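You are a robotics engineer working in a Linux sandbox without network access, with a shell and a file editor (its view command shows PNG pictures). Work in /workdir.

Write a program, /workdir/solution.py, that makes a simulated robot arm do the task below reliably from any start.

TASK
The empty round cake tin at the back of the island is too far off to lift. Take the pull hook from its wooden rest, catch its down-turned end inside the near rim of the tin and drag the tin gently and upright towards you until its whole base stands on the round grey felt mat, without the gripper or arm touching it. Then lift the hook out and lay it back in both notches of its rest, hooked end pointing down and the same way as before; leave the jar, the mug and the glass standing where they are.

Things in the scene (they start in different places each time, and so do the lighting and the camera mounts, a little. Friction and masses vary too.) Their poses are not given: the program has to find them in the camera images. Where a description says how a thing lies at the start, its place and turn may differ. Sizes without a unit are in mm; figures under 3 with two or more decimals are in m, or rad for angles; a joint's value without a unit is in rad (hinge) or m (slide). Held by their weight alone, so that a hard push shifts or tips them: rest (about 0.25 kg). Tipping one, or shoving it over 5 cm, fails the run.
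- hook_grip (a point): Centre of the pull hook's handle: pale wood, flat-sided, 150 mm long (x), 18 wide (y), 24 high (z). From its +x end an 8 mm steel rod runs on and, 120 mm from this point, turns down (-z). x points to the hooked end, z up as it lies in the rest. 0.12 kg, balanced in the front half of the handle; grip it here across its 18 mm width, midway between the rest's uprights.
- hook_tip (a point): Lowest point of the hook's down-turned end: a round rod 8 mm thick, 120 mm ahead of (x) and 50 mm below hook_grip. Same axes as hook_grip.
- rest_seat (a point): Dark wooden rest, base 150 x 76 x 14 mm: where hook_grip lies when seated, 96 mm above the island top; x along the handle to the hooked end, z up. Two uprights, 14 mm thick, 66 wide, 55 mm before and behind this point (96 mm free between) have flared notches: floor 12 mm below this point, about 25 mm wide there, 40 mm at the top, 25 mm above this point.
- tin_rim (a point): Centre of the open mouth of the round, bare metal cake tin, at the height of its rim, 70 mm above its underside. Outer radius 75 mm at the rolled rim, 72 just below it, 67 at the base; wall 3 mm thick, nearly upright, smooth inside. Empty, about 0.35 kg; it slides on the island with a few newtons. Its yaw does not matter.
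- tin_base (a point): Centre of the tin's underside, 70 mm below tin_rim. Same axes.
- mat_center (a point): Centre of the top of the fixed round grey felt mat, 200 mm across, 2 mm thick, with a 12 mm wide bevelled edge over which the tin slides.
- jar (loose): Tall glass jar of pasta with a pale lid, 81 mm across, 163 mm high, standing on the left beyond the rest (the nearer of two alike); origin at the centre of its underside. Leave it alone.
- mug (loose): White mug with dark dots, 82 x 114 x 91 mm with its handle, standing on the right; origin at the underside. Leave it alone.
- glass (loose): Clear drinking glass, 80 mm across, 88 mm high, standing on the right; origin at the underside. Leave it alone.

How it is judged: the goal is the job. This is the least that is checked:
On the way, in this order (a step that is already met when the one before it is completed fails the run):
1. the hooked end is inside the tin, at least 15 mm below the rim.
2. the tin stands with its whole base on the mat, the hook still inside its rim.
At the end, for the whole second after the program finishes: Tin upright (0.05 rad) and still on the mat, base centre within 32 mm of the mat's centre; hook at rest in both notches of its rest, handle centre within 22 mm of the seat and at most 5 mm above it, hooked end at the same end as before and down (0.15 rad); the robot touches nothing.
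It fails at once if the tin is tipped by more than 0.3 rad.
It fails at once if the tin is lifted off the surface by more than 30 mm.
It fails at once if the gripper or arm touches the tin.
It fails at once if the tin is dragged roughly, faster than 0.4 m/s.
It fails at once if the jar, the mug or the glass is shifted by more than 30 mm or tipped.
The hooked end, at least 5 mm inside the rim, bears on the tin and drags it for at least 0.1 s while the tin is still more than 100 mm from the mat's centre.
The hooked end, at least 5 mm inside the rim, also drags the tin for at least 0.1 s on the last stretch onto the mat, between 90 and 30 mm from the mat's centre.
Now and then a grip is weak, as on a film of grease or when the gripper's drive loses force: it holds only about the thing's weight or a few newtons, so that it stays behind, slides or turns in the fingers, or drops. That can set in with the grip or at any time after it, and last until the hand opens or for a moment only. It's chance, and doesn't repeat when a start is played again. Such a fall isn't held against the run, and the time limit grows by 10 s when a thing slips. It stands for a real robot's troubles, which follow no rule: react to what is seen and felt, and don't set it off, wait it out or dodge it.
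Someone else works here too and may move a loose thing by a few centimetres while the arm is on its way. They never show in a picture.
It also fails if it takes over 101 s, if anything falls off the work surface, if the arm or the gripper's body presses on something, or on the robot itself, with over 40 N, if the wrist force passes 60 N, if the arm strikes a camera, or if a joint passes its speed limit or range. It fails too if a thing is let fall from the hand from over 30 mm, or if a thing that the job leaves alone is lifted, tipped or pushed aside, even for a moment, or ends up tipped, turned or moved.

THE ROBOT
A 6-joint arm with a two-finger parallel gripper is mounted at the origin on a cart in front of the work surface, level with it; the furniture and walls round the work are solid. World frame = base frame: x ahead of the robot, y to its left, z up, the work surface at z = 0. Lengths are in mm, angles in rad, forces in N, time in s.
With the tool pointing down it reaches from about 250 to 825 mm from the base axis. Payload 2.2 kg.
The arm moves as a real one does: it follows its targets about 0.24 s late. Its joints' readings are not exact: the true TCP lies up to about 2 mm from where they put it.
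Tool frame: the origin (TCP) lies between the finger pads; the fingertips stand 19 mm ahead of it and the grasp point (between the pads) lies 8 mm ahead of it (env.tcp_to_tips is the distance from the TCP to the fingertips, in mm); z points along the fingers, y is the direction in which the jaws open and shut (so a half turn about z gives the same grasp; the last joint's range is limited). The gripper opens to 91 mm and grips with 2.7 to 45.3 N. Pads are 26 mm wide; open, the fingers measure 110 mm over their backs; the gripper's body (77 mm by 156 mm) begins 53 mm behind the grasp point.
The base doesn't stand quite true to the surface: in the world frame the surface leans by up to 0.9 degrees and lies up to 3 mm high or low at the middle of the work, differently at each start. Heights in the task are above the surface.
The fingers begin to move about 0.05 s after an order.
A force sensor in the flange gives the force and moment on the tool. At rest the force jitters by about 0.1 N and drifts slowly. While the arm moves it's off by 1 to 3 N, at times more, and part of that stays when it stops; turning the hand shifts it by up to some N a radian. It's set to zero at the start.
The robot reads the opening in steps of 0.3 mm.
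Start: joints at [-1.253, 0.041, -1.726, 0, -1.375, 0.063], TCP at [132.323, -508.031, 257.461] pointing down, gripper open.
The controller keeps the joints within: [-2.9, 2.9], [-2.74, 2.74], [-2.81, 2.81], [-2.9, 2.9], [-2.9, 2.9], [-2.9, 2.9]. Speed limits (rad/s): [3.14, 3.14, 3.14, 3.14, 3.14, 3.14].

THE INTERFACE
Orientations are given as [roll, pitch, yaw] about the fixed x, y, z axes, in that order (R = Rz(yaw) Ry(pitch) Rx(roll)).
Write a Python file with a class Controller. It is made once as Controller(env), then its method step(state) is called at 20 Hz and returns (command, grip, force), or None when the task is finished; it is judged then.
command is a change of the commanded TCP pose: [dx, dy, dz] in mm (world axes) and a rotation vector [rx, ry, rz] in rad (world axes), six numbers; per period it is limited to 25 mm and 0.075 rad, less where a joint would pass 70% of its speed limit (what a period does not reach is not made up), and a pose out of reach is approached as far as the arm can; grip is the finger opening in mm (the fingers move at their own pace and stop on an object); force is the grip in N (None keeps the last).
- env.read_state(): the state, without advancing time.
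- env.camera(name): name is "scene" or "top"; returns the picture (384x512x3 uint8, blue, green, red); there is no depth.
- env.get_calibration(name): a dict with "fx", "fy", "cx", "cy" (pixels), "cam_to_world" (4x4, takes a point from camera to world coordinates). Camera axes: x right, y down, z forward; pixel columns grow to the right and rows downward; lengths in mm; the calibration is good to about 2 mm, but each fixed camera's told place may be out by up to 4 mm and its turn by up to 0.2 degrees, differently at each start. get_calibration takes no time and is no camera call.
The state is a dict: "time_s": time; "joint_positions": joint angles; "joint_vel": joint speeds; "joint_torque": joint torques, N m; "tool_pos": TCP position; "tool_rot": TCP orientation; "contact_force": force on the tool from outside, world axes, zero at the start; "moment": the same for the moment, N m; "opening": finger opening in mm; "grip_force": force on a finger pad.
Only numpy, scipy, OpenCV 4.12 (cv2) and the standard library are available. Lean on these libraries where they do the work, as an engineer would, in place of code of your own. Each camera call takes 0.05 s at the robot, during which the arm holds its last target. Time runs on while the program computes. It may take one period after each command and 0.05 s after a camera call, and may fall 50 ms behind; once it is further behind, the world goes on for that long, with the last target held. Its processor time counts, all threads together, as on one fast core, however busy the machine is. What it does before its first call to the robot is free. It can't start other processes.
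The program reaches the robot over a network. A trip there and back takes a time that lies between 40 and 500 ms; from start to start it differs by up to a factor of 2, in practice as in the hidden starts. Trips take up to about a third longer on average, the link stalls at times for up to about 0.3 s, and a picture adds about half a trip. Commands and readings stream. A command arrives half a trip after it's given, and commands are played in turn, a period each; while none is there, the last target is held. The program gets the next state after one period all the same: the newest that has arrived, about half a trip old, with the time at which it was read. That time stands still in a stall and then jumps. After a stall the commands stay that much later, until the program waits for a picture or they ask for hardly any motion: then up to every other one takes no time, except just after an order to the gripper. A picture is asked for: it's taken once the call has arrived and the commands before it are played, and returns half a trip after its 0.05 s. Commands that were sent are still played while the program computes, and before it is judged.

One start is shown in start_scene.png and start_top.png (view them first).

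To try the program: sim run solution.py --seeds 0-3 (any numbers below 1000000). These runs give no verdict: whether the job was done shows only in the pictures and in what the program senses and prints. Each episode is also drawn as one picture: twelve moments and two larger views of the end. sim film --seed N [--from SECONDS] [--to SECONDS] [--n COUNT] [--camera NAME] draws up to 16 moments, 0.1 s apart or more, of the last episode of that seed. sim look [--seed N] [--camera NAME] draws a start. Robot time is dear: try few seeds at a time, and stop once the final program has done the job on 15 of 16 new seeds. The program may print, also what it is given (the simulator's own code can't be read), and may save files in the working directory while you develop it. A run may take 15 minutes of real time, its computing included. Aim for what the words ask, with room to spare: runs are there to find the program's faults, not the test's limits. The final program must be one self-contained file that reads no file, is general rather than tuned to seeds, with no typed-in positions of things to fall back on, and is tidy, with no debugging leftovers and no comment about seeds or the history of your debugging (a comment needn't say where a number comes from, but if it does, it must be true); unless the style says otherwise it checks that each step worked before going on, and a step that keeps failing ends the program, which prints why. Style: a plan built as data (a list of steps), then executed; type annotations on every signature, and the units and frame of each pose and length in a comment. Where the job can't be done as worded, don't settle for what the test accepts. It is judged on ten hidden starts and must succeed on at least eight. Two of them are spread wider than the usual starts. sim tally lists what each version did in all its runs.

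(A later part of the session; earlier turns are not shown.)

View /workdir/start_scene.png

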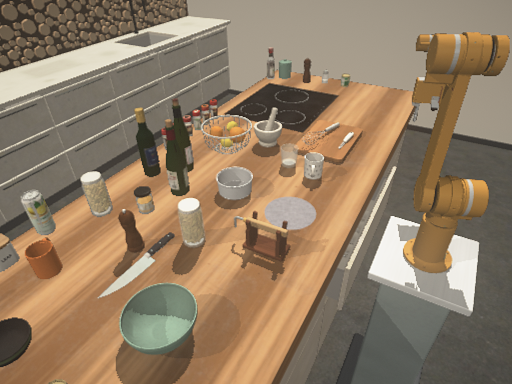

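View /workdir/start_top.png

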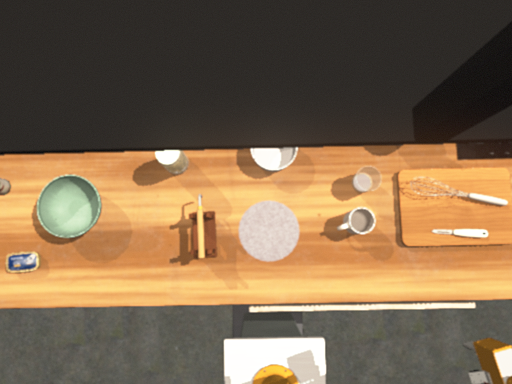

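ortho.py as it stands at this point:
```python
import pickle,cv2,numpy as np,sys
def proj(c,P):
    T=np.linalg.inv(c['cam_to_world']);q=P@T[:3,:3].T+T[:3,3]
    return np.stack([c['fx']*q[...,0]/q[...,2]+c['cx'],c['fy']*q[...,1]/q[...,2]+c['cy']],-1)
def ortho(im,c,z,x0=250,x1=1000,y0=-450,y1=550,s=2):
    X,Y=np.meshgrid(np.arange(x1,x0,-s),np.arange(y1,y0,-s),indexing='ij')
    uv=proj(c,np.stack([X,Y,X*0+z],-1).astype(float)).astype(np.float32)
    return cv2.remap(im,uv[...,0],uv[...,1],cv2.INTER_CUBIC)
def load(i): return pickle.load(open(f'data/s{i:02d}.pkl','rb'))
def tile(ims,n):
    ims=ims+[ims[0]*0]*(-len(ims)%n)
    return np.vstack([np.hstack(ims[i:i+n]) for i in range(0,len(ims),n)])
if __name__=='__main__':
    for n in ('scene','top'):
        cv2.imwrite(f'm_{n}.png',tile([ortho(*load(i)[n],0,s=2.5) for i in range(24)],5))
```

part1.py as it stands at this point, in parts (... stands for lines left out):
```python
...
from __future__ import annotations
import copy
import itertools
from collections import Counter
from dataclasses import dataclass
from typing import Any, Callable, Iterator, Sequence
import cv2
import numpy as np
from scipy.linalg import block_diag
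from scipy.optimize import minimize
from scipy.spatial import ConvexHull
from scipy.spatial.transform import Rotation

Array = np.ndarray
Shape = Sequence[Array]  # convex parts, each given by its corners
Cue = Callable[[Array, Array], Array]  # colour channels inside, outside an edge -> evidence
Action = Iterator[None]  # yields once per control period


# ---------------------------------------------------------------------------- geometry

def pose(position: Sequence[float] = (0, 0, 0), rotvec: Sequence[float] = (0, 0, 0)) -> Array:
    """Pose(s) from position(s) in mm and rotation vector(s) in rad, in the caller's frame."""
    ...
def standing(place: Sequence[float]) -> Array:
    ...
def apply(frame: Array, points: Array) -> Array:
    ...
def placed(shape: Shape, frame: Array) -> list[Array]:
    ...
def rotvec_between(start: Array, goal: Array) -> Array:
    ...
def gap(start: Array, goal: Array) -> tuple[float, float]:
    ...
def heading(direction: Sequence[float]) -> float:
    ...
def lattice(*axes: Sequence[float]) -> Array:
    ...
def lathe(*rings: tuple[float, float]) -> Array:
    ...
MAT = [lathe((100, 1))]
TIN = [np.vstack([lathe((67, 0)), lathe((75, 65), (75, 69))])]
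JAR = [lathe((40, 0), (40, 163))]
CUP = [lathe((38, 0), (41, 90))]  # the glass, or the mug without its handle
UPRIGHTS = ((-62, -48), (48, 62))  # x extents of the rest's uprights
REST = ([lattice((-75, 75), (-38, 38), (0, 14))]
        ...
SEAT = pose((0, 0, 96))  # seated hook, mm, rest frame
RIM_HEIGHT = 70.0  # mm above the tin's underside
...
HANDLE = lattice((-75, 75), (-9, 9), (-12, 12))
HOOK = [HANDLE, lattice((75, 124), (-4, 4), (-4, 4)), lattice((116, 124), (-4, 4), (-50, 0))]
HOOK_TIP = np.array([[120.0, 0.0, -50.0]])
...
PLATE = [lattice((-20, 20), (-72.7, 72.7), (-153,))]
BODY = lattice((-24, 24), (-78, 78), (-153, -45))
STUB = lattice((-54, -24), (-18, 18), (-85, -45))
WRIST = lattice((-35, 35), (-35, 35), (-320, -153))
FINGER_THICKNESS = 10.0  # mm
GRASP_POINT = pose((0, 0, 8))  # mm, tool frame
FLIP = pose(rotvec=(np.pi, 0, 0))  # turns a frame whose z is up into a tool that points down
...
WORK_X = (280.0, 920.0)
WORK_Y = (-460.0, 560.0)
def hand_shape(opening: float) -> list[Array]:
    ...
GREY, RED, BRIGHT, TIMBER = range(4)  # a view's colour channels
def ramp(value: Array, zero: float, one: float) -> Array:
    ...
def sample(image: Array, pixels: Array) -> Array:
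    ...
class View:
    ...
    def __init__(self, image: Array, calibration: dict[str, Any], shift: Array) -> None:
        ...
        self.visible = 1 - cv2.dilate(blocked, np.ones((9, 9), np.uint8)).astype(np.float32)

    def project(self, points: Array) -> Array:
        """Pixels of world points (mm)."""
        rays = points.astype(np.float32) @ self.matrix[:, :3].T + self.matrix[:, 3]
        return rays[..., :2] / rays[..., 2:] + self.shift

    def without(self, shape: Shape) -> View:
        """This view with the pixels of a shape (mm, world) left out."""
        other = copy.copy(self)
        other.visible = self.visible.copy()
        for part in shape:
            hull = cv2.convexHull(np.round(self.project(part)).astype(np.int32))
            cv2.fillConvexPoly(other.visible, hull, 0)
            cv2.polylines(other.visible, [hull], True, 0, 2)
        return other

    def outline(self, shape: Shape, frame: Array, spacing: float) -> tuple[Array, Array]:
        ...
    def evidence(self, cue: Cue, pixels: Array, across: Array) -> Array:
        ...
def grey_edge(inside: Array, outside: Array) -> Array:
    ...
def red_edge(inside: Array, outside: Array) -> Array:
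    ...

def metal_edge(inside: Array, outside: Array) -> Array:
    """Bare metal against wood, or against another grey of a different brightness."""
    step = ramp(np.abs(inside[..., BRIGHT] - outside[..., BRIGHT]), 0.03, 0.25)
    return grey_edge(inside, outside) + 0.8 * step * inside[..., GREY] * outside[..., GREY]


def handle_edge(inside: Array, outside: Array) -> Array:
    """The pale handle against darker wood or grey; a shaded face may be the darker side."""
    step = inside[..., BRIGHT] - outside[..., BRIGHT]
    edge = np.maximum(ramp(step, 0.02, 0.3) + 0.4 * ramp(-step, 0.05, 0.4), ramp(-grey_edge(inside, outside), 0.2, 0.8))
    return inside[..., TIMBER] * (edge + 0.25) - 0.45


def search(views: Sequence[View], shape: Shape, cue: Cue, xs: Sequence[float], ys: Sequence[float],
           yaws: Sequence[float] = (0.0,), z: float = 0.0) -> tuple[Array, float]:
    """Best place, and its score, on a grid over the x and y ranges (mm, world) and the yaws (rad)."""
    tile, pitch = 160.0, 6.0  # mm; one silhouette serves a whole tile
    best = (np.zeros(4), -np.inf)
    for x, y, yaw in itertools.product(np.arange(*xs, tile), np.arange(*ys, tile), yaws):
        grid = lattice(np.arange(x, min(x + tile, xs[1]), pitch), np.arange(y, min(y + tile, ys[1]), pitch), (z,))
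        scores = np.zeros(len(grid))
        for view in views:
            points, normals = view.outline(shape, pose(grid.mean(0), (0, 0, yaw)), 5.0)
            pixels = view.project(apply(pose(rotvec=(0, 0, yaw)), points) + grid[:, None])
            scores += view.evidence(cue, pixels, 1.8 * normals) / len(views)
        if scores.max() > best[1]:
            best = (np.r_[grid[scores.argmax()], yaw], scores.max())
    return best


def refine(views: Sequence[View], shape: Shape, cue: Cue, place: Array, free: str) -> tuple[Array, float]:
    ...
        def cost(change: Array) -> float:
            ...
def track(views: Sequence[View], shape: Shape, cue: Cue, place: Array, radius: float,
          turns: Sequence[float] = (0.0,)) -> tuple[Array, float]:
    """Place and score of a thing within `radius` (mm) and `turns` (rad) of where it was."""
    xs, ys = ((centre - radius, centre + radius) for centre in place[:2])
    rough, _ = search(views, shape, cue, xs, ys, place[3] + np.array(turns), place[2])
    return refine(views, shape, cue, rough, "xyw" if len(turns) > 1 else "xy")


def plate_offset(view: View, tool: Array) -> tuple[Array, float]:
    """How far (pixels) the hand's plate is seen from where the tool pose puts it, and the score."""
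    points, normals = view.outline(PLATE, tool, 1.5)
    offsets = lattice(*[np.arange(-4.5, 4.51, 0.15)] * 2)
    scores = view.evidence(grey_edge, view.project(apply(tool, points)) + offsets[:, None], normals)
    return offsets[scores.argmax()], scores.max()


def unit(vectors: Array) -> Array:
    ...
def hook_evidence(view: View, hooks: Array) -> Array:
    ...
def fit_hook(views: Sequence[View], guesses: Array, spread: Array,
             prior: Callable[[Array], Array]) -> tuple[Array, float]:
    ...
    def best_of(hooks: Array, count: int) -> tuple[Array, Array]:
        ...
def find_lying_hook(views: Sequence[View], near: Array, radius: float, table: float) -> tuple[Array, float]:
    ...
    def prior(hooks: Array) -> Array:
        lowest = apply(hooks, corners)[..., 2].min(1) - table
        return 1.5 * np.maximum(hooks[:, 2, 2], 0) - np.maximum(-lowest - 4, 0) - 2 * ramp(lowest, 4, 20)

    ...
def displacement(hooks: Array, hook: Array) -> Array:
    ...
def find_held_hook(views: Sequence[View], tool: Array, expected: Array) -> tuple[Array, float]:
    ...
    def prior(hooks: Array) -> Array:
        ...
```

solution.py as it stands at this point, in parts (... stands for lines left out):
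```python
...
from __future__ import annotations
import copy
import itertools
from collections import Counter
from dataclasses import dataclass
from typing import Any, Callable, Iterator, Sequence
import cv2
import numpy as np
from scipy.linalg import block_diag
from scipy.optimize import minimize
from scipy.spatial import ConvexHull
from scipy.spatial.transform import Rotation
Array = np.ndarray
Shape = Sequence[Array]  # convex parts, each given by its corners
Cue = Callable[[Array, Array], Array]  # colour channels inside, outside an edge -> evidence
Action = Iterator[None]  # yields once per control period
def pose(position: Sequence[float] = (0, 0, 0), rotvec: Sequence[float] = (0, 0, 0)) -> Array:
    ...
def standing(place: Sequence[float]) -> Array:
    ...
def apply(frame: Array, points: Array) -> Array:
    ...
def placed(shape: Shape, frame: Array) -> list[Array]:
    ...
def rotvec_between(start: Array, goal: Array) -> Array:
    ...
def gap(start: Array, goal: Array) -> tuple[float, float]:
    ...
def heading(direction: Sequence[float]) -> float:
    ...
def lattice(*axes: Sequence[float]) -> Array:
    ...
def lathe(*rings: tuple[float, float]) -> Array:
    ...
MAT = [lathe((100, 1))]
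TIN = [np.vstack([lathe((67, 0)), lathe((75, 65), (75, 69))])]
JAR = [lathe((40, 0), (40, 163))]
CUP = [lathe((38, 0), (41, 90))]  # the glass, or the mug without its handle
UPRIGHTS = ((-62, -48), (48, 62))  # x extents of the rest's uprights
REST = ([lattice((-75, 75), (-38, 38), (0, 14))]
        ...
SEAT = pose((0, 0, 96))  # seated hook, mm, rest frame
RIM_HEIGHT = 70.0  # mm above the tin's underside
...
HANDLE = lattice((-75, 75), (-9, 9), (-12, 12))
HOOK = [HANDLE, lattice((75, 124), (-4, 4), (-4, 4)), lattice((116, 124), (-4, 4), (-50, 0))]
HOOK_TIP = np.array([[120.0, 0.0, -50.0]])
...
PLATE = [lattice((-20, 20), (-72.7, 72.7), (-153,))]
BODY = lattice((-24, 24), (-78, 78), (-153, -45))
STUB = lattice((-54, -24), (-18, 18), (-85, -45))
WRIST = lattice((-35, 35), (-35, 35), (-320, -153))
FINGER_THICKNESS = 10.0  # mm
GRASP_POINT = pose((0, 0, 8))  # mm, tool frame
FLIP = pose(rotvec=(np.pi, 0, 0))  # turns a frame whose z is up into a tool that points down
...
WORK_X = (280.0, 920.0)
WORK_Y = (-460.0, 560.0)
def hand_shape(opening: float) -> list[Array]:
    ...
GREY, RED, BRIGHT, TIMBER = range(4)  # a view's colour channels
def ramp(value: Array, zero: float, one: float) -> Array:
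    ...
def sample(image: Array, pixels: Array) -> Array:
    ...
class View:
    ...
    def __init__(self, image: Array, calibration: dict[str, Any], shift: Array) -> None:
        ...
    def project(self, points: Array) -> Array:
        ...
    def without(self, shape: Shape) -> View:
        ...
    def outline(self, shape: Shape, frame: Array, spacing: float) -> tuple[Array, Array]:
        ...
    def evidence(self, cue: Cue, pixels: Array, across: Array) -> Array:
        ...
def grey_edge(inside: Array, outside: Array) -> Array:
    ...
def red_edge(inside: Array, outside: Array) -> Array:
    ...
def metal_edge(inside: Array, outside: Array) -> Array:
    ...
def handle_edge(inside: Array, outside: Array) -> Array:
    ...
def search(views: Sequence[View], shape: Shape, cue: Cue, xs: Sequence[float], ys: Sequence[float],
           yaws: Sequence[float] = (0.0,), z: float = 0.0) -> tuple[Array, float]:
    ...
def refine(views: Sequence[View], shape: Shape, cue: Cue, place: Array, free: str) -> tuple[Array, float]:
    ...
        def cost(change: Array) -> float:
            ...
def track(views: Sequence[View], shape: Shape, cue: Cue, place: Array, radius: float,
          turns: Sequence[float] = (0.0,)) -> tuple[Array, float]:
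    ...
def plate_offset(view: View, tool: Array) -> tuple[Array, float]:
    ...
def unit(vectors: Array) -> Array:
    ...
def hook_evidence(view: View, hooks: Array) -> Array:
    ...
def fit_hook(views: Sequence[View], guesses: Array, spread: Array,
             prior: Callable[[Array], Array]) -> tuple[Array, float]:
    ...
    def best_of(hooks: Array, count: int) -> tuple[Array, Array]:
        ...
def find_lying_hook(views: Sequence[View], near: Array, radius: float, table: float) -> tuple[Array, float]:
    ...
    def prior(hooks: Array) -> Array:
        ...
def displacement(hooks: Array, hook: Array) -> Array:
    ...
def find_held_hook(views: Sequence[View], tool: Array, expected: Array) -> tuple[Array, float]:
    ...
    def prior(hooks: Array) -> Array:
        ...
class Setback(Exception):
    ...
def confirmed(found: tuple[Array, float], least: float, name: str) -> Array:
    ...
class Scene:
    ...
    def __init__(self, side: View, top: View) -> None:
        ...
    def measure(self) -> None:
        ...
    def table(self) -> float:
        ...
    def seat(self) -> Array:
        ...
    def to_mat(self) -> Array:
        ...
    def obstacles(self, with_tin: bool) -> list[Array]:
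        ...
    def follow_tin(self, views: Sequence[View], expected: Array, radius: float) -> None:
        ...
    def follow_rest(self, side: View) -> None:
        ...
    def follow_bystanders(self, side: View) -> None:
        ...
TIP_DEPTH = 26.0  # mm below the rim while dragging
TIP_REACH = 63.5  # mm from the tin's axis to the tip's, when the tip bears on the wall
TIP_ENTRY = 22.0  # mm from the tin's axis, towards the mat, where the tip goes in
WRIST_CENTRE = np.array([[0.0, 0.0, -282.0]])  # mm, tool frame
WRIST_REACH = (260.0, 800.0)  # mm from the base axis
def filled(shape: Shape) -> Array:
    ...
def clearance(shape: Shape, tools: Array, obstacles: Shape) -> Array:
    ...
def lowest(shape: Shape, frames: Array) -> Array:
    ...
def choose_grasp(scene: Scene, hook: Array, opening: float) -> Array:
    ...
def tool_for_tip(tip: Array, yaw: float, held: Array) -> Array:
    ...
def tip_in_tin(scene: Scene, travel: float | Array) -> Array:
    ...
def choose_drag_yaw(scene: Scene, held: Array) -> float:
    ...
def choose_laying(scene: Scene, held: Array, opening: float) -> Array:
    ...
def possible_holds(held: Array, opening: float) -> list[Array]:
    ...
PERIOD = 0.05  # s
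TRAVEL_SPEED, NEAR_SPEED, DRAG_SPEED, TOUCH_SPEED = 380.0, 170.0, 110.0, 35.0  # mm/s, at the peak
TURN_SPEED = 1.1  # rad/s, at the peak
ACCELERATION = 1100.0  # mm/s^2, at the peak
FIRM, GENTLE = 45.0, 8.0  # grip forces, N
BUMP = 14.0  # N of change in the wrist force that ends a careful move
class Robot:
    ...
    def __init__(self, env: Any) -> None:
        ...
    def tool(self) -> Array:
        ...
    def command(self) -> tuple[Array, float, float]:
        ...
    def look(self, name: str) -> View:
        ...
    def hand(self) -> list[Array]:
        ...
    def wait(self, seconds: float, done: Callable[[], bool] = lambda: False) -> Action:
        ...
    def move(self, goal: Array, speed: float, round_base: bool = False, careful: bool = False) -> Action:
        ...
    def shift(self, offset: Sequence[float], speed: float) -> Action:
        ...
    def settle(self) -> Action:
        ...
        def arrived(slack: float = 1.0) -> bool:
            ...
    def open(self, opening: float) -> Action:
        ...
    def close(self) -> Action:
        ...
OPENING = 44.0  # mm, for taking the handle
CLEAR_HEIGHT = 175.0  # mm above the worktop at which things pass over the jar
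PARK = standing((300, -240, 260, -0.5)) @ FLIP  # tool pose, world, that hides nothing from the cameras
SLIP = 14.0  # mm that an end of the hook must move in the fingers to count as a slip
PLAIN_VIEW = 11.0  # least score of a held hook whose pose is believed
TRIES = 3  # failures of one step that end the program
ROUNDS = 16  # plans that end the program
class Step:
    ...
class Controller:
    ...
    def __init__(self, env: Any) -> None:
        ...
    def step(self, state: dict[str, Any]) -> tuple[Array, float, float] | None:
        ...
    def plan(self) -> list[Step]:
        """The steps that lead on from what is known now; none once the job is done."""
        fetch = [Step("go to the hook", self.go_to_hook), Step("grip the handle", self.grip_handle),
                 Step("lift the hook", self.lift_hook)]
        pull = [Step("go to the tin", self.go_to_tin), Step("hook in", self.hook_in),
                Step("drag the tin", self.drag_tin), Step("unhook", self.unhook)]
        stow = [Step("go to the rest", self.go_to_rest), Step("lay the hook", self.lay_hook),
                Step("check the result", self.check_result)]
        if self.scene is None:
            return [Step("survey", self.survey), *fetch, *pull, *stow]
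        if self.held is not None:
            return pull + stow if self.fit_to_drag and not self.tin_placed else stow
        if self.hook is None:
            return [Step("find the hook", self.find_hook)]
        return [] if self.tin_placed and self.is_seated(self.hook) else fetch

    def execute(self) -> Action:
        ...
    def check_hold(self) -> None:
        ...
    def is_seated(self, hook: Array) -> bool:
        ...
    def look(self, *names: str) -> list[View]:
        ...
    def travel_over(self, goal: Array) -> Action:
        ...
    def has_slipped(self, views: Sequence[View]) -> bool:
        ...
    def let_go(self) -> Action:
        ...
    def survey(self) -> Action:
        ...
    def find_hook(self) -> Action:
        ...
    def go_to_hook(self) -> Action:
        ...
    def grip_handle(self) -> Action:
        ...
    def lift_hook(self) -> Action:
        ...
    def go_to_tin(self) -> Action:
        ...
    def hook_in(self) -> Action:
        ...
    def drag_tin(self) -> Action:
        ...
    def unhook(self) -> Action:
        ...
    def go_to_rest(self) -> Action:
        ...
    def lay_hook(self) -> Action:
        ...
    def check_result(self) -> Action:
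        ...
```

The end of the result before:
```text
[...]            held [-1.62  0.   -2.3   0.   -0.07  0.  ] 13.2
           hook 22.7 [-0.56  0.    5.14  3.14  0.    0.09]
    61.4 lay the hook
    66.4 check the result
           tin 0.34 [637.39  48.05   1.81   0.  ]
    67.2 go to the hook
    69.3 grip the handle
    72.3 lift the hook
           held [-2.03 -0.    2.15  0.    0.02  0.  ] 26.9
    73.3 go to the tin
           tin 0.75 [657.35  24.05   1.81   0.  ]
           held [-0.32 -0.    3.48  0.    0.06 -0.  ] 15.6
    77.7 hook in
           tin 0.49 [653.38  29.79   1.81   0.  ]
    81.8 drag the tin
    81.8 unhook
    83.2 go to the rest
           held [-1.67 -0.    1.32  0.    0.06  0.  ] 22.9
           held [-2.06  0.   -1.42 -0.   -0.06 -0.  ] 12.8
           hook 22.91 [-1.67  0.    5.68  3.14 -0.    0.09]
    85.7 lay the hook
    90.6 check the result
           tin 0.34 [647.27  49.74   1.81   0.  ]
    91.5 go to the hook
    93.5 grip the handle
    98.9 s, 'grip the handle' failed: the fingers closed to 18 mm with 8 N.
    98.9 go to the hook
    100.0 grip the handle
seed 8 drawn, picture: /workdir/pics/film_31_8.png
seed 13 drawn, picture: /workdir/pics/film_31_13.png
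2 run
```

```bash
cd /workdir; i=0; for f in log/d1*.pkl; do mv $f log/a$i.pkl; i=$((i+1)); done; cat > lg.py <<'E'
import pickle,sys,numpy as np
np.set_printoptions(precision=2,suppress=True,linewidth=200)
log,pics=pickle.load(open(sys.argv[1],'rb'))
for c,st,t in log[::int(sys.argv[4])]:
    if float(sys.argv[2])<=st['time_s']<=float(sys.argv[3]): print(c,'%.2f'%st['time_s'],st['tool_pos'].round(1),t[:3,3].round(1),st['contact_force'],st['moment'],'%.1f %.1f'%(st['opening'],st['grip_force']))
E
python3 lg.py log/a0.pkl 7.5 12.6 2;python3 lg.py log/a0.pkl 22.4 26.6 2; python3 lg.py log/a1.pkl 8.4 11 2
cat > pv.py <<'E'
from ortho import *
ims=[]
for f in sys.argv[1:]:
  log,pics=pickle.load(open(f,'rb'))
  for c,n,im,cal,st,sh in pics:
    if c not in ('drag the tin','check the result','hook in'): continue
    u,v=proj(cal,st['tool_pos']*[1,1,0]+[100,0,50] if c!='check the result' else np.array([620,70,40])).astype(int)
    o=cv2.resize(im[v-48:v+48,u-48:u+48],None,fx=3,fy=3,interpolation=cv2.INTER_NEAREST)
    cv2.putText(o,c+' %.0f'%st['time_s'],(5,20),0,.6,(0,255,0),2); ims.append(o)
cv2.imwrite('z.png',tile(ims[:36],6))
E
python3 pv.py log/a0.pkl log/a1.pkl
```

View /workdir/z.png

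```text
grip the handle 8.12 [428.8 181.  198.1] [428.7 181.3 192.9] [ 8.73 -0.58 -0.08] [ 0.02 -0.   -0.1 ] 44.1 0.0
grip the handle 8.22 [428.8 181.  198.1] [428.6 181.2 181.3] [ 8.89 -0.52 -0.06] [-0.   -0.02 -0.1 ] 44.1 0.0
grip the handle 8.33 [428.8 181.  198.1] [428.5 181.  167.1] [ 8.99 -0.58  0.25] [-0.   -0.01 -0.1 ] 44.1 0.0
grip the handle 8.43 [428.8 181.  198.2] [428.4 180.9 155.5] [ 8.95 -0.46  0.02] [ 0.02 -0.   -0.1 ] 44.1 0.0
grip the handle 8.53 [428.8 181.  198.1] [428.3 180.9 151.1] [ 8.78 -0.52 -0.09] [ 0.02 -0.01 -0.11] 44.1 0.0
grip the handle 8.63 [429.2 181.2 197. ] [428.3 180.9 149.6] [ 8.79 -0.11  0.83] [ 0.02  0.   -0.11] 44.1 0.0
grip the handle 8.73 [429.4 181.3 192.3] [428.3 180.9 145.2] [8.66 0.54 0.7 ] [ 0.    0.01 -0.12] 44.1 0.0
grip the handle 8.82 [429.2 181.2 182.8] [428.3 180.9 138.6] [8.65 0.04 0.02] [ 0.01  0.01 -0.12] 44.1 0.0
grip the handle 8.93 [428.6 180.9 169.3] [428.3 180.9 130.7] [ 9.25 -0.39 -1.16] [ 0.   -0.01 -0.12] 44.1 0.0
grip the handle 9.03 [428.1 180.6 160. ] [428.3 180.9 122.4] [ 9.34 -0.31 -0.58] [ 0.01 -0.02 -0.11] 44.1 0.0
grip the handle 9.07 [428.  180.6 157.6] [428.3 180.9 115. ] [ 8.6  -0.74  0.33] [ 0.02 -0.01 -0.11] 44.1 0.0
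grip the handle 9.23 [428.5 180.8 151.4] [428.3 180.9 109.5] [ 8.49 -0.18 -0.1 ] [ 0.01 -0.01 -0.11] 44.1 0.0
grip the handle 9.31 [428.6 180.9 148. ] [428.3 180.9 106.5] [ 8.64 -0.02  0.4 ] [ 0.02 -0.   -0.12] 44.1 0.0
grip the handle 9.43 [428.6 180.9 140.5] [428.3 180.9 106.1] [ 8.4  -0.1  -0.41] [ 0.02 -0.02 -0.11] 44.1 0.0
grip the handle 9.53 [428.5 180.8 133.1] [428.3 180.9 106.1] [ 8.22  0.38 -0.02] [ 0.02 -0.01 -0.12] 44.1 0.0
grip the handle 9.61 [428.4 180.8 127.3] [428.3 180.9 106.1] [ 8.6  -0.24  0.58] [ 0.   -0.02 -0.1 ] 44.1 0.0
grip the handle 9.73 [428.2 180.7 118.4] [428.3 180.9 106.1] [ 8.57 -0.29  0.38] [ 0.02 -0.   -0.11] 44.1 0.0
grip the handle 9.82 [428.3 180.5 113.7] [428.3 180.9 106.1] [ 8.76 -0.4   0.19] [ 0.03 -0.   -0.12] 44.1 0.0
grip the handle 9.90 [428.2 180.5 110.5] [428.3 180.9 106.1] [ 9.01 -0.49  0.14] [ 0.01 -0.01 -0.12] 44.1 0.0
grip the handle 10.03 [428.3 180.5 108.3] [428.3 180.9 106.1] [ 8.69 -0.26  0.09] [ 0.01 -0.01 -0.12] 44.1 0.0
grip the handle 10.13 [428.5 180.6 107.6] [428.3 180.9 106.1] [ 8.43 -0.12  0.09] [ 0.01 -0.01 -0.1 ] 44.1 0.0
grip the handle 10.22 [428.5 180.6 107.3] [428.3 180.9 106.1] [ 8.51 -0.36  0.26] [ 0.02 -0.01 -0.11] 44.1 0.0
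grip the handle 10.32 [428.5 180.6 107.2] [428.3 180.9 106.1] [ 8.55 -0.33  0.13] [ 0.01 -0.01 -0.11] 44.1 0.0
grip the handle 10.41 [428.5 180.6 107.1] [428.3 180.9 106.1] [ 8.55 -0.26  0.15] [ 0.03 -0.01 -0.11] 44.1 0.0
grip the handle 10.53 [428.4 180.6 107. ] [428.3 180.9 106.1] [ 8.55 -0.19  0.14] [ 0.02  0.   -0.11] 38.8 0.0
grip the handle 10.62 [428.4 180.6 107. ] [428.3 180.9 106.1] [ 8.59 -0.27  0.28] [ 0.02  0.   -0.12] 29.3 0.0
grip the handle 10.73 [428.4 180.6 107. ] [428.3 180.9 106.1] [ 9.32  0.48 -0.33] [ 0.1  -0.08 -0.15] 18.0 7.9
grip the handle 10.83 [428.4 180.6 107. ] [428.3 180.9 106.1] [ 8.68 -0.55  0.48] [-0.01 -0.01 -0.13] 18.0 8.0
grip the handle 10.91 [428.4 180.6 107. ] [428.3 180.9 106.1] [ 8.72 -0.5   0.35] [-0.   -0.02 -0.11] 18.0 8.0
grip the handle 11.02 [428.4 180.6 107. ] [428.3 180.9 106.1] [ 8.86 -0.25  0.43] [-0.02 -0.03 -0.11] 18.0 8.0
grip the handle 11.02 [428.4 180.6 107. ] [428.3 180.9 106.1] [ 8.86 -0.25  0.43] [-0.02 -0.03 -0.11] 18.0 8.0
grip the handle 11.02 [428.4 180.6 107. ] [428.3 180.9 106.1] [ 8.86 -0.25  0.43] [-0.02 -0.03 -0.11] 18.0 8.0
lift the hook 11.32 [428.4 180.6 106.9] [428.3 180.9 110.2] [ 8.9  -0.65  0.34] [-0.02 -0.02 -0.13] 17.7 45.0
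lift the hook 11.43 [428.4 180.6 107. ] [428.3 180.9 119.5] [ 8.56 -0.44  0.31] [-0.03 -0.01 -0.12] 17.7 45.0
lift the hook 11.53 [428.4 180.6 106.9] [428.3 180.9 127. ] [ 8.66 -0.46  0.26] [-0.04 -0.01 -0.12] 17.7 45.0
lift the hook 11.62 [428.4 180.6 106.9] [428.3 180.9 128.1] [ 8.79 -0.62  0.35] [-0.03 -0.02 -0.1 ] 17.7 45.0
lift the hook 11.72 [428.4 180.6 107. ] [428.3 180.9 128.1] [ 8.63 -0.58  0.24] [-0.03 -0.01 -0.12] 17.7 45.0
lift the hook 11.82 [428.4 180.6 107. ] [428.3 180.9 128.1] [ 8.73 -0.67  0.2 ] [-0.04 -0.01 -0.14] 17.7 45.0
lift the hook 11.93 [428.4 180.6 106.9] [428.3 180.9 128.1] [ 8.73 -0.51  0.21] [-0.03 -0.02 -0.12] 17.7 45.0
lift the hook 12.00 [427.8 180.3 107.1] [428.3 180.9 128.1] [ 8.91  0.17 -1.51] [ 0.04 -0.01 -0.1 ] 17.7 45.0
lift the hook 12.13 [424.3 178.5 112.5] [428.3 180.9 128.1] [ 7.93  0.   -1.57] [ 0.03  0.04 -0.12] 17.7 45.0
lift the hook 12.22 [425.6 179.1 119.2] [428.3 180.9 128.1] [ 8.9   0.01 -1.08] [ 0.01 -0.02 -0.12] 18.0 8.7
lift the hook 12.32 [427.2 179.8 124.2] [428.3 180.9 128.1] [ 8.51  0.3  -0.32] [ 0.   -0.02 -0.1 ] 18.0 7.4
lift the hook 12.40 [428.  180.2 126.8] [428.3 180.9 128.1] [ 7.45 -0.82 11.16] [ 0.16  0.14 -0.11] 14.5 10.5
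find the hook 12.48 [428.9 180.5 129. ] [428.3 180.9 132. ] [ 8.41 -2.42  7.56] [-0.35  0.1  -0.1 ] 2.9 5.3
find the hook 12.59 [429.  180.6 129.3] [428.3 180.9 142.8] [ 9.09 -0.39  0.01] [ 0.03 -0.04 -0.1 ] 0.5 0.0
grip the handle 22.41 [424.9 182.3 136.7] [424.2 182.5 109.1] [ 8.72 -0.02  0.17] [ 0.02 -0.01 -0.1 ] 44.1 0.0
grip the handle 22.50 [424.7 182.3 129.7] [424.2 182.5 109.1] [ 9.27  0.19 -0.48] [ 0.01 -0.02 -0.11] 44.1 0.0
grip the handle 22.60 [424.5 182.2 122.5] [424.2 182.5 109.1] [9.15 0.47 0.14] [ 0.02 -0.02 -0.12] 44.1 0.0
grip the handle 22.69 [424.3 182.1 117.1] [424.2 182.5 109.1] [ 8.73 -0.01 -0.19] [ 0.02 -0.02 -0.1 ] 44.1 0.0
grip the handle 22.81 [424.2 182.1 112.8] [424.2 182.5 109.1] [ 8.99 -0.58  0.06] [ 0.02 -0.   -0.13] 44.1 0.0
grip the handle 22.91 [424.3 182.2 111.2] [424.2 182.5 109.1] [ 8.58 -0.19  0.4 ] [ 0.02 -0.01 -0.1 ] 44.1 0.0
grip the handle 23.01 [424.4 182.2 110.6] [424.2 182.5 109.1] [ 8.8  -0.23  0.31] [ 0.02 -0.01 -0.12] 44.1 0.0
grip the handle 23.11 [424.4 182.3 110.3] [424.2 182.5 109.1] [ 8.48 -0.19  0.26] [ 0.01 -0.02 -0.1 ] 44.1 0.0
grip the handle 23.20 [424.4 182.3 110.2] [424.2 182.5 109.1] [ 8.65 -0.02  0.22] [ 0.02 -0.01 -0.11] 44.1 0.0
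grip the handle 23.31 [424.4 182.2 110.1] [424.2 182.5 109.1] [ 8.83 -0.02  0.18] [ 0.02 -0.02 -0.12] 44.1 0.0
grip the handle 23.40 [424.3 182.2 110. ] [424.2 182.5 109.1] [8.85 0.01 0.33] [ 0.02 -0.02 -0.1 ] 38.8 0.0
grip the handle 23.51 [424.3 182.2 110. ] [424.2 182.5 109.1] [ 8.8  -0.12  0.07] [ 0.02 -0.02 -0.12] 27.5 0.0
grip the handle 23.60 [424.3 182.2 110. ] [424.2 182.5 109.1] [ 8.68 -0.61 -0.06] [-0.06 -0.   -0.15] 18.0 8.0
grip the handle 23.68 [424.3 182.2 110. ] [424.2 182.5 109.1] [ 8.66 -0.29  0.26] [-0.03  0.01 -0.1 ] 18.0 8.0
grip the handle 23.81 [424.3 182.2 110. ] [424.2 182.5 109.1] [ 8.8  -0.43  0.38] [-0.02 -0.02 -0.11] 18.0 8.0
grip the handle 23.91 [424.3 182.2 110. ] [424.2 182.5 109.1] [ 8.71 -0.38  0.41] [-0.01 -0.01 -0.11] 18.0 8.0
lift the hook 23.99 [424.3 182.2 110. ] [424.2 182.5 113.3] [ 8.61 -0.42  0.41] [-0.01  0.02 -0.13] 17.7 45.0
lift the hook 24.09 [424.3 182.2 110. ] [424.2 182.5 122.6] [ 8.68 -0.25  0.34] [-0.01  0.02 -0.13] 17.7 45.0
lift the hook 24.21 [424.3 182.2 110. ] [424.2 182.5 130. ] [ 8.64 -0.23  0.12] [-0.    0.01 -0.12] 17.7 45.0
lift the hook 24.30 [424.3 182.2 110. ] [424.2 182.5 131.1] [ 8.65 -0.38  0.41] [-0.01  0.01 -0.13] 17.7 45.0
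lift the hook 24.38 [424.3 182.2 110. ] [424.2 182.5 131.1] [ 8.58 -0.22  0.25] [-0.01  0.02 -0.14] 17.7 45.0
lift the hook 24.48 [424.3 182.2 110. ] [424.2 182.5 131.1] [ 8.71 -0.25  0.38] [ 0.    0.01 -0.12] 17.7 45.0
lift the hook 24.54 [423.9 182.  110. ] [424.2 182.5 131.1] [ 9.01 -0.22 -1.47] [ 0.04 -0.06 -0.13] 17.7 45.0
lift the hook 24.71 [420.3 180.2 117.3] [424.2 182.5 131.1] [ 8.84 -0.64 -2.21] [-0.01  0.02 -0.11] 17.7 45.0
lift the hook 24.81 [422.1 181.1 124.3] [424.2 182.5 131.1] [ 8.36 -0.36 -1.16] [ 0.02 -0.   -0.11] 17.7 45.0
lift the hook 24.87 [422.9 181.6 127.1] [424.2 182.5 131.1] [ 8.76 -0.41 -1.01] [ 0.   -0.03 -0.11] 17.7 45.0
lift the hook 24.98 [423.6 181.9 129.7] [424.2 182.5 131.1] [ 9.02  0.11 -1.36] [ 0.02 -0.   -0.12] 17.7 45.0
go to the tin 26.37 [424.4 182.3 132. ] [424.2 182.5 133.7] [ 8.85 -0.15 -1.24] [-0.   -0.03 -0.13] 17.4 9.9
find the hook 26.48 [424.4 182.3 132.1] [424.2 182.5 137.9] [ 8.82 -0.17 -0.16] [ 0.01 -0.01 -0.12] 3.4 0.0
find the hook 26.57 [424.4 182.3 132.1] [424.2 182.5 149.3] [ 8.65 -0.01 -0.23] [ 0.   -0.02 -0.12] 0.5 0.0
Traceback (most recent call last):
  File "/workdir/lg.py", line 3, in <module>
    log,pics=pickle.load(open(sys.argv[1],'rb'))
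                         ~~~~^^^^^^^^^^^^^^^^^^
FileNotFoundError: [Errno 2] No such file or directory: 'log/a1.pkl'
Traceback (most recent call last):
  File "/workdir/pv.py", line 4, in <module>
    log,pics=pickle.load(open(f,'rb'))
                         ~~~~^^^^^^^^
FileNotFoundError: [Errno 2] No such file or directory: 'log/a1.pkl'
```

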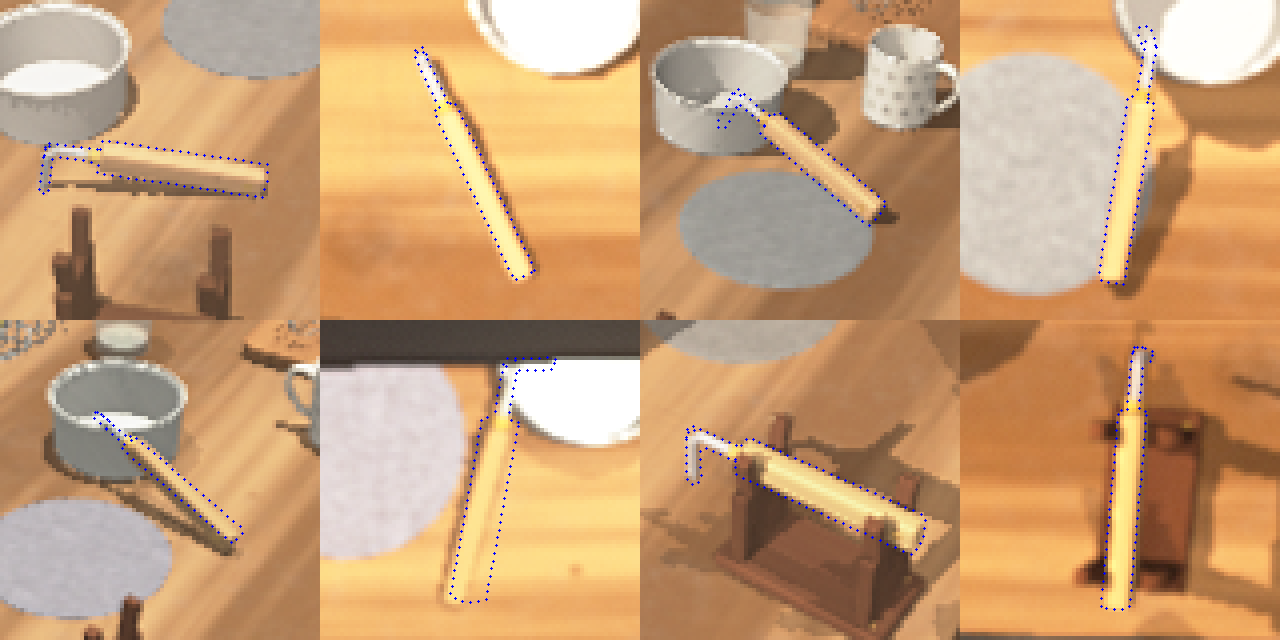

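```bash
cd /workdir; python3 pv.py log/a0.pkl
```

View /workdir/z.png

View /workdir/pics/film_31_13.png

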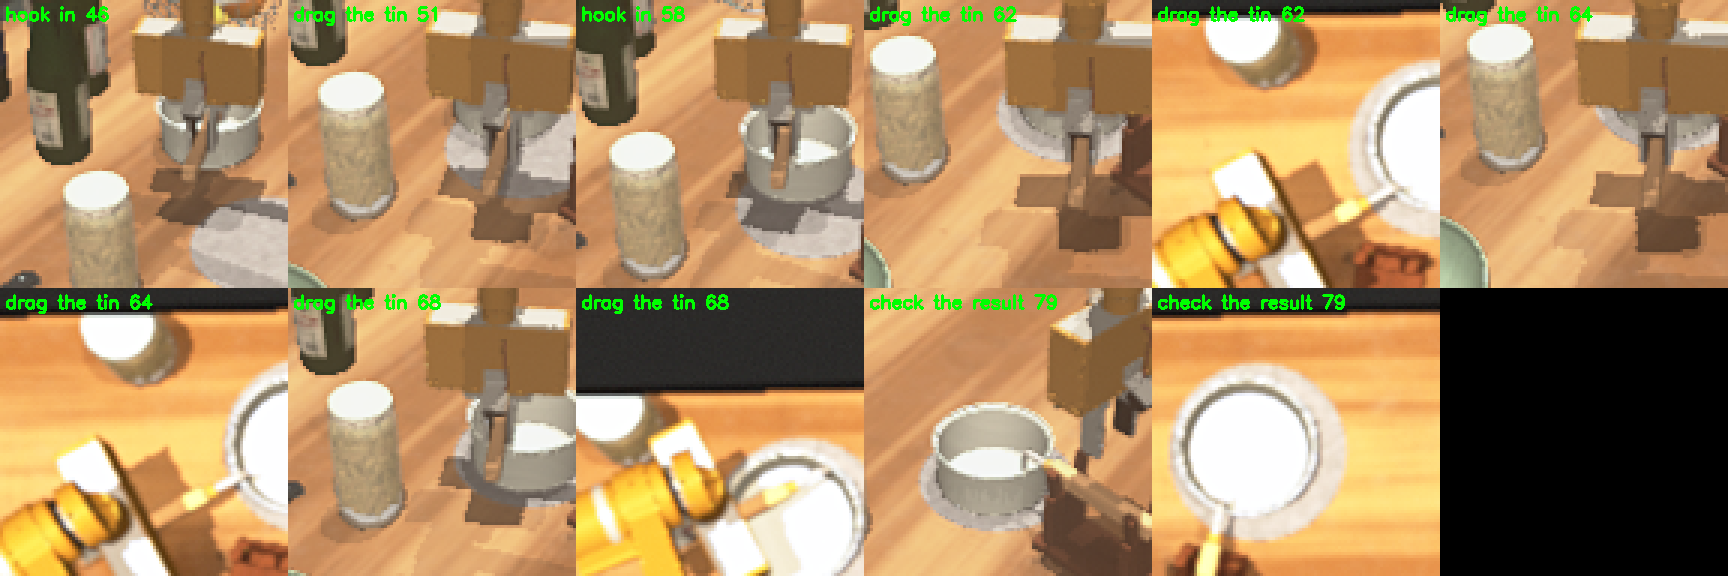

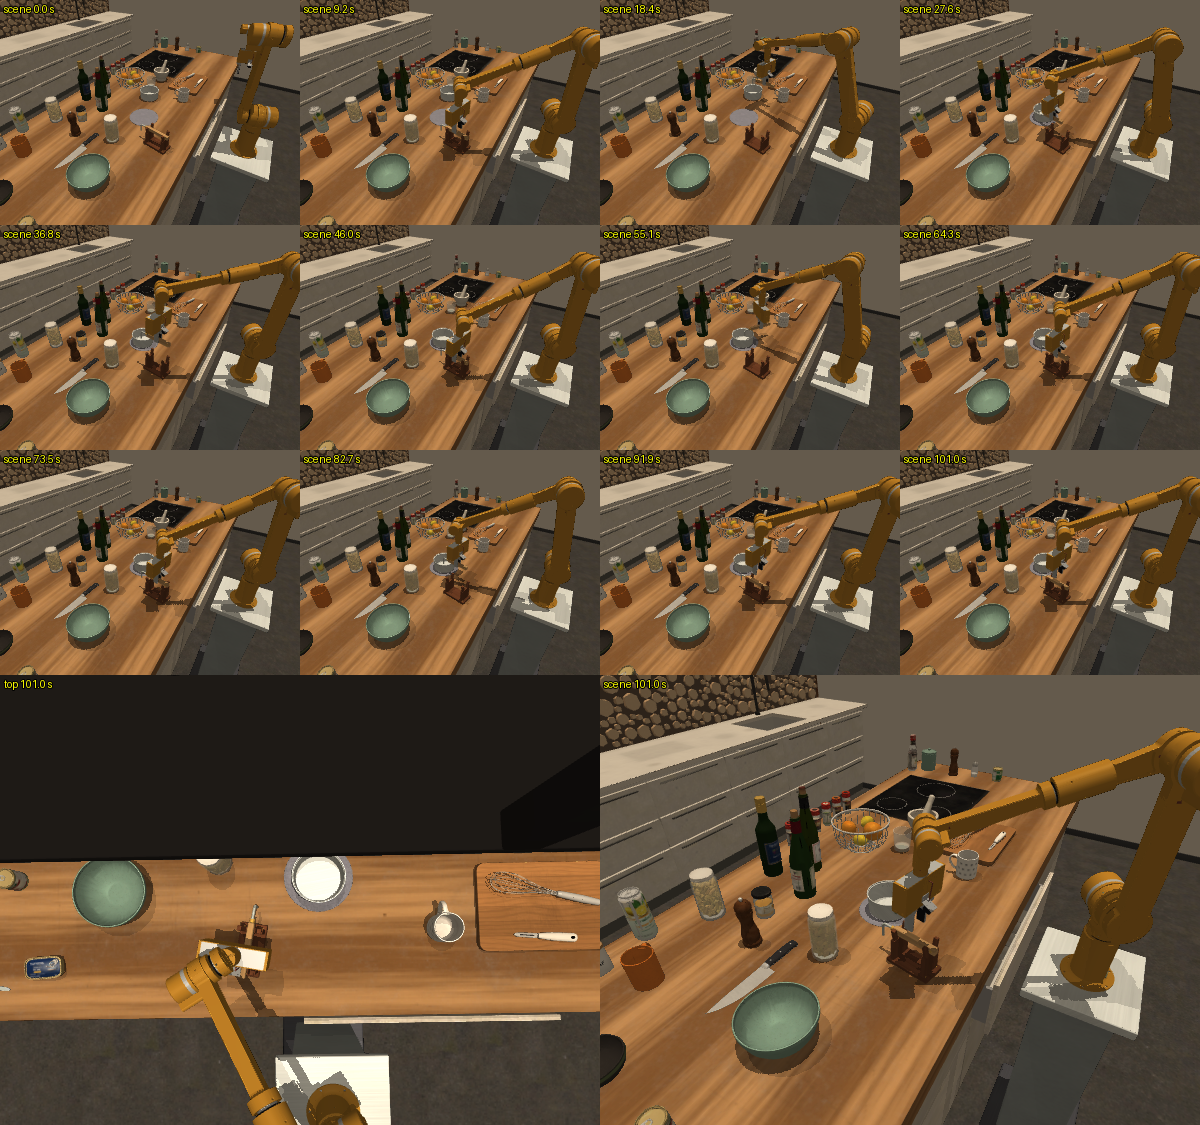

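```bash
cd /workdir; python3 - <<'E'
s=open('part1.py').read()
def rep(a,b,n=1):
    global s
    assert s.count(a)>=1,a
    s=s.replace(a,b)
rep("Action = Iterator","Model = Sequence[tuple[Shape, Cue]]  # the outlines by which a thing is recognised\nAction = Iterator")
rep('''    def without(self, shape: Shape) -> View:
        """This view with the pixels of a shape (mm, world) left out."""''','''    def without(self, shape: Shape, edge_only: bool = False) -> View:
        """This view with the pixels of a shape (mm, world), or only those of its edge, left out."""''')
rep('''            cv2.fillConvexPoly(other.visible, hull, 0)
            cv2.polylines(other.visible, [hull], True, 0, 2)
''','''            cv2.polylines(other.visible, [hull], True, 0, 4 if edge_only else 2)
            if not edge_only:
                cv2.fillConvexPoly(other.visible, hull, 0)
''')
rep('''def handle_edge(''','''def shine_edge(inside: Array, outside: Array) -> Array:
    """Lit metal against a darker grey."""
    step = np.clip((inside[..., BRIGHT] - outside[..., BRIGHT]) / 0.3, -0.3, 1)
    return 0.5 * step * inside[..., GREY] * outside[..., GREY]


def handle_edge(''')
a=s.index("def search("); b=s.index("def plate_offset")
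s=s[:a]+'''MAT_MODEL = [(MAT, grey_edge)]
REST_MODEL = [(REST, red_edge)]
TIN_MODEL = [(TIN, metal_edge), ([lathe((75, 68))], shine_edge), ([lathe((64, 3))], shine_edge)]  # and rim and floor


def search(views: Sequence[View], model: Model, xs: Sequence[float], ys: Sequence[float],
           yaws: Sequence[float] = (0.0,), z: float = 0.0, pitch: float = 7.0) -> tuple[Array, float]:
    """Best place, and its score, on a grid over the x and y ranges (mm, world) and the yaws (rad)."""
    tile = 160.0  # mm; one silhouette serves a whole tile
    best = (np.zeros(4), -np.inf)
    for x, y, yaw in itertools.product(np.arange(*xs, tile), np.arange(*ys, tile), yaws):
        grid = lattice(np.arange(x, min(x + tile, xs[1]), pitch), np.arange(y, min(y + tile, ys[1]), pitch), (z,))
        scores = np.zeros(len(grid))
        for view, (shape, cue) in itertools.product(views, model):
            points, normals = view.outline(shape, pose(grid.mean(0), (0, 0, yaw)), pitch * 0.7)
            pixels = view.project(apply(pose(rotvec=(0, 0, yaw)), points) + grid[:, None])
            scores += view.evidence(cue, pixels, (0.4 + pitch / 5) * normals) / len(views)
        if scores.max() > best[1]:
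            best = (np.r_[grid[scores.argmax()], yaw], scores.max())
    return best


def refine(views: Sequence[View], model: Model, place: Array, free: str) -> tuple[Array, float]:
    """A place polished in the free ones of x, y, z and w (yaw), and its score."""
    axes = np.diag([1, 1, 1, 0.01])[["xyzw".index(letter) for letter in free]]
    simplex = np.vstack([np.zeros(len(free)), 3 * np.eye(len(free))])
    for reach in (1.6, 1.0):  # pixels
        outlines = [(view, cue, *view.outline(shape, standing(place), 1.5)) for view in views for shape, cue in model]

        def cost(change: Array) -> float:
            frame = standing(place + change @ axes)
            return -sum(view.evidence(cue, view.project(apply(frame, points)), reach * normals)
                        for view, cue, points, normals in outlines) / len(views)

        result = minimize(cost, simplex[0], method="Nelder-Mead",
                          options={"initial_simplex": simplex, "xatol": 0.1, "fatol": 1e-3})
        place = place + result.x @ axes
    return place, -result.fun


def track(views: Sequence[View], model: Model, place: Array, radius: float,
          turns: Sequence[float] = (0.0,)) -> tuple[Array, float]:
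    """Place and score of a thing within `radius` (mm) and `turns` (rad) of an expected place.

    A fit close to the expected place wins unless another is clearly better.
    """
    fits = []
    for reach in (8.0, radius):
        xs, ys = ((centre - reach, centre + reach + 1) for centre in place[:2])
        rough, _ = search(views, model, xs, ys, place[3] + np.array(turns), place[2], pitch=4.0)
        fits.append(refine(views, model, rough, "xyw" if len(turns) > 1 else "xy"))
    close, anywhere = fits
    return anywhere if anywhere[1] > 1.15 * close[1] + 0.02 else close


'''+s[b:]
rep('''        return 1.5 * np.maximum(hooks[:, 2, 2], 0) - np.maximum(-lowest - 4, 0) - 2 * ramp(lowest, 4, 20)''',
'''        upright, on_edge = np.maximum(hooks[:, 2, 2], 0), np.abs(2 * hooks[:, 2, 1] * hooks[:, 2, 2])
        return 1.5 * upright - 4 * on_edge - np.maximum(-lowest - 4, 0) - 2 * ramp(lowest, 4, 20)''')
open('part1.py','w').write(s)
E
cat > t5.py <<'E'
from part1 import *
import pickle,sys,time
from ortho import tile
np.set_printoptions(precision=2,suppress=True,linewidth=200)
def tp(st): return pose(st['tool_pos'],Rotation.from_euler('xyz',st['tool_rot']).as_rotvec())
ims=[]
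for f in sys.argv[1:]:
    log,pics=pickle.load(open(f,'rb'))
    sh={p[1]:p[5] for p in pics}
    v0=[View(p[2],p[3],sh[p[1]]) for p in pics[:2]]
    mat=refine(v0,MAT_MODEL,search(v0,MAT_MODEL,WORK_X,WORK_Y)[0],'xyz')[0]
    for c,n,im,cal,st,_ in pics:
        if c not in ('drag the tin','check the result','hook in','go to the tin'): continue
        v=View(im,cal,sh[n]).without(placed(hand_shape(st['opening']),tp(st))).without(placed(MAT,standing(mat)),True)
        e=mat.copy()
        if c!='check the result': e[:2]=(tp(st)@[150,0,0,1])[:2]
        t=time.process_time();p,s=track([v],TIN_MODEL,e,110)
        print(c,n,round(st['time_s']),p-mat,round(s,2),round(time.process_time()-t,2))
        u,w=v.project(p[:3]+[0,0,35]).astype(int);r=40;k=3
        o=cv2.resize(im[w-r:w+r,u-r:u+r],None,fx=k,fy=k,interpolation=cv2.INTER_NEAREST)
        for q in v.project(apply(standing(p),v.outline(TIN,standing(p),4)[0])): cv2.circle(o,tuple(((q-[u-r,w-r]+.5)*k).astype(int).tolist()),1,(255,0,0),-1)
        cv2.putText(o,'%s %.0f %.2f'%(c[:5],st['time_s'],s),(5,20),0,.6,(0,255,0),2); ims.append(o)
cv2.imwrite('z.png',tile(ims,8))
E
export OMP_NUM_THREADS=1 OPENBLAS_NUM_THREADS=1; python3 t5.py log/a0.pkl
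```

View /workdir/z.png

```text
go to the tin scene 44 [ 184.68 -162.47    0.      0.  ] 1.43 0.03
hook in scene 46 [ 193.58 -149.64    0.      0.  ] 0.62 0.04
drag the tin scene 51 [-3.11 12.89  0.    0.  ] 0.22 0.04
go to the tin scene 54 [  92.94 -106.76    0.      0.  ] 0.32 0.04
hook in scene 58 [ 54.47 -48.15   0.     0.  ] 0.77 0.04
drag the tin scene 62 [-50.96 128.98   0.     0.  ] 0.04 0.04
drag the tin top 62 [ 3.13 -3.68  0.    0.  ] 0.82 0.04
drag the tin scene 64 [111.03 150.64   0.     0.  ] 0.25 0.04
drag the tin top 64 [-3.59 12.94  0.    0.  ] 0.86 0.04
drag the tin scene 68 [1.52 8.83 0.   0.  ] 0.75 0.03
drag the tin top 68 [2.11 7.48 0.   0.  ] 0.69 0.04
check the result scene 79 [1.47 9.07 0.   0.  ] 0.99 0.04
check the result top 79 [0.12 9.96 0.   0.  ] 0.85 0.05
```

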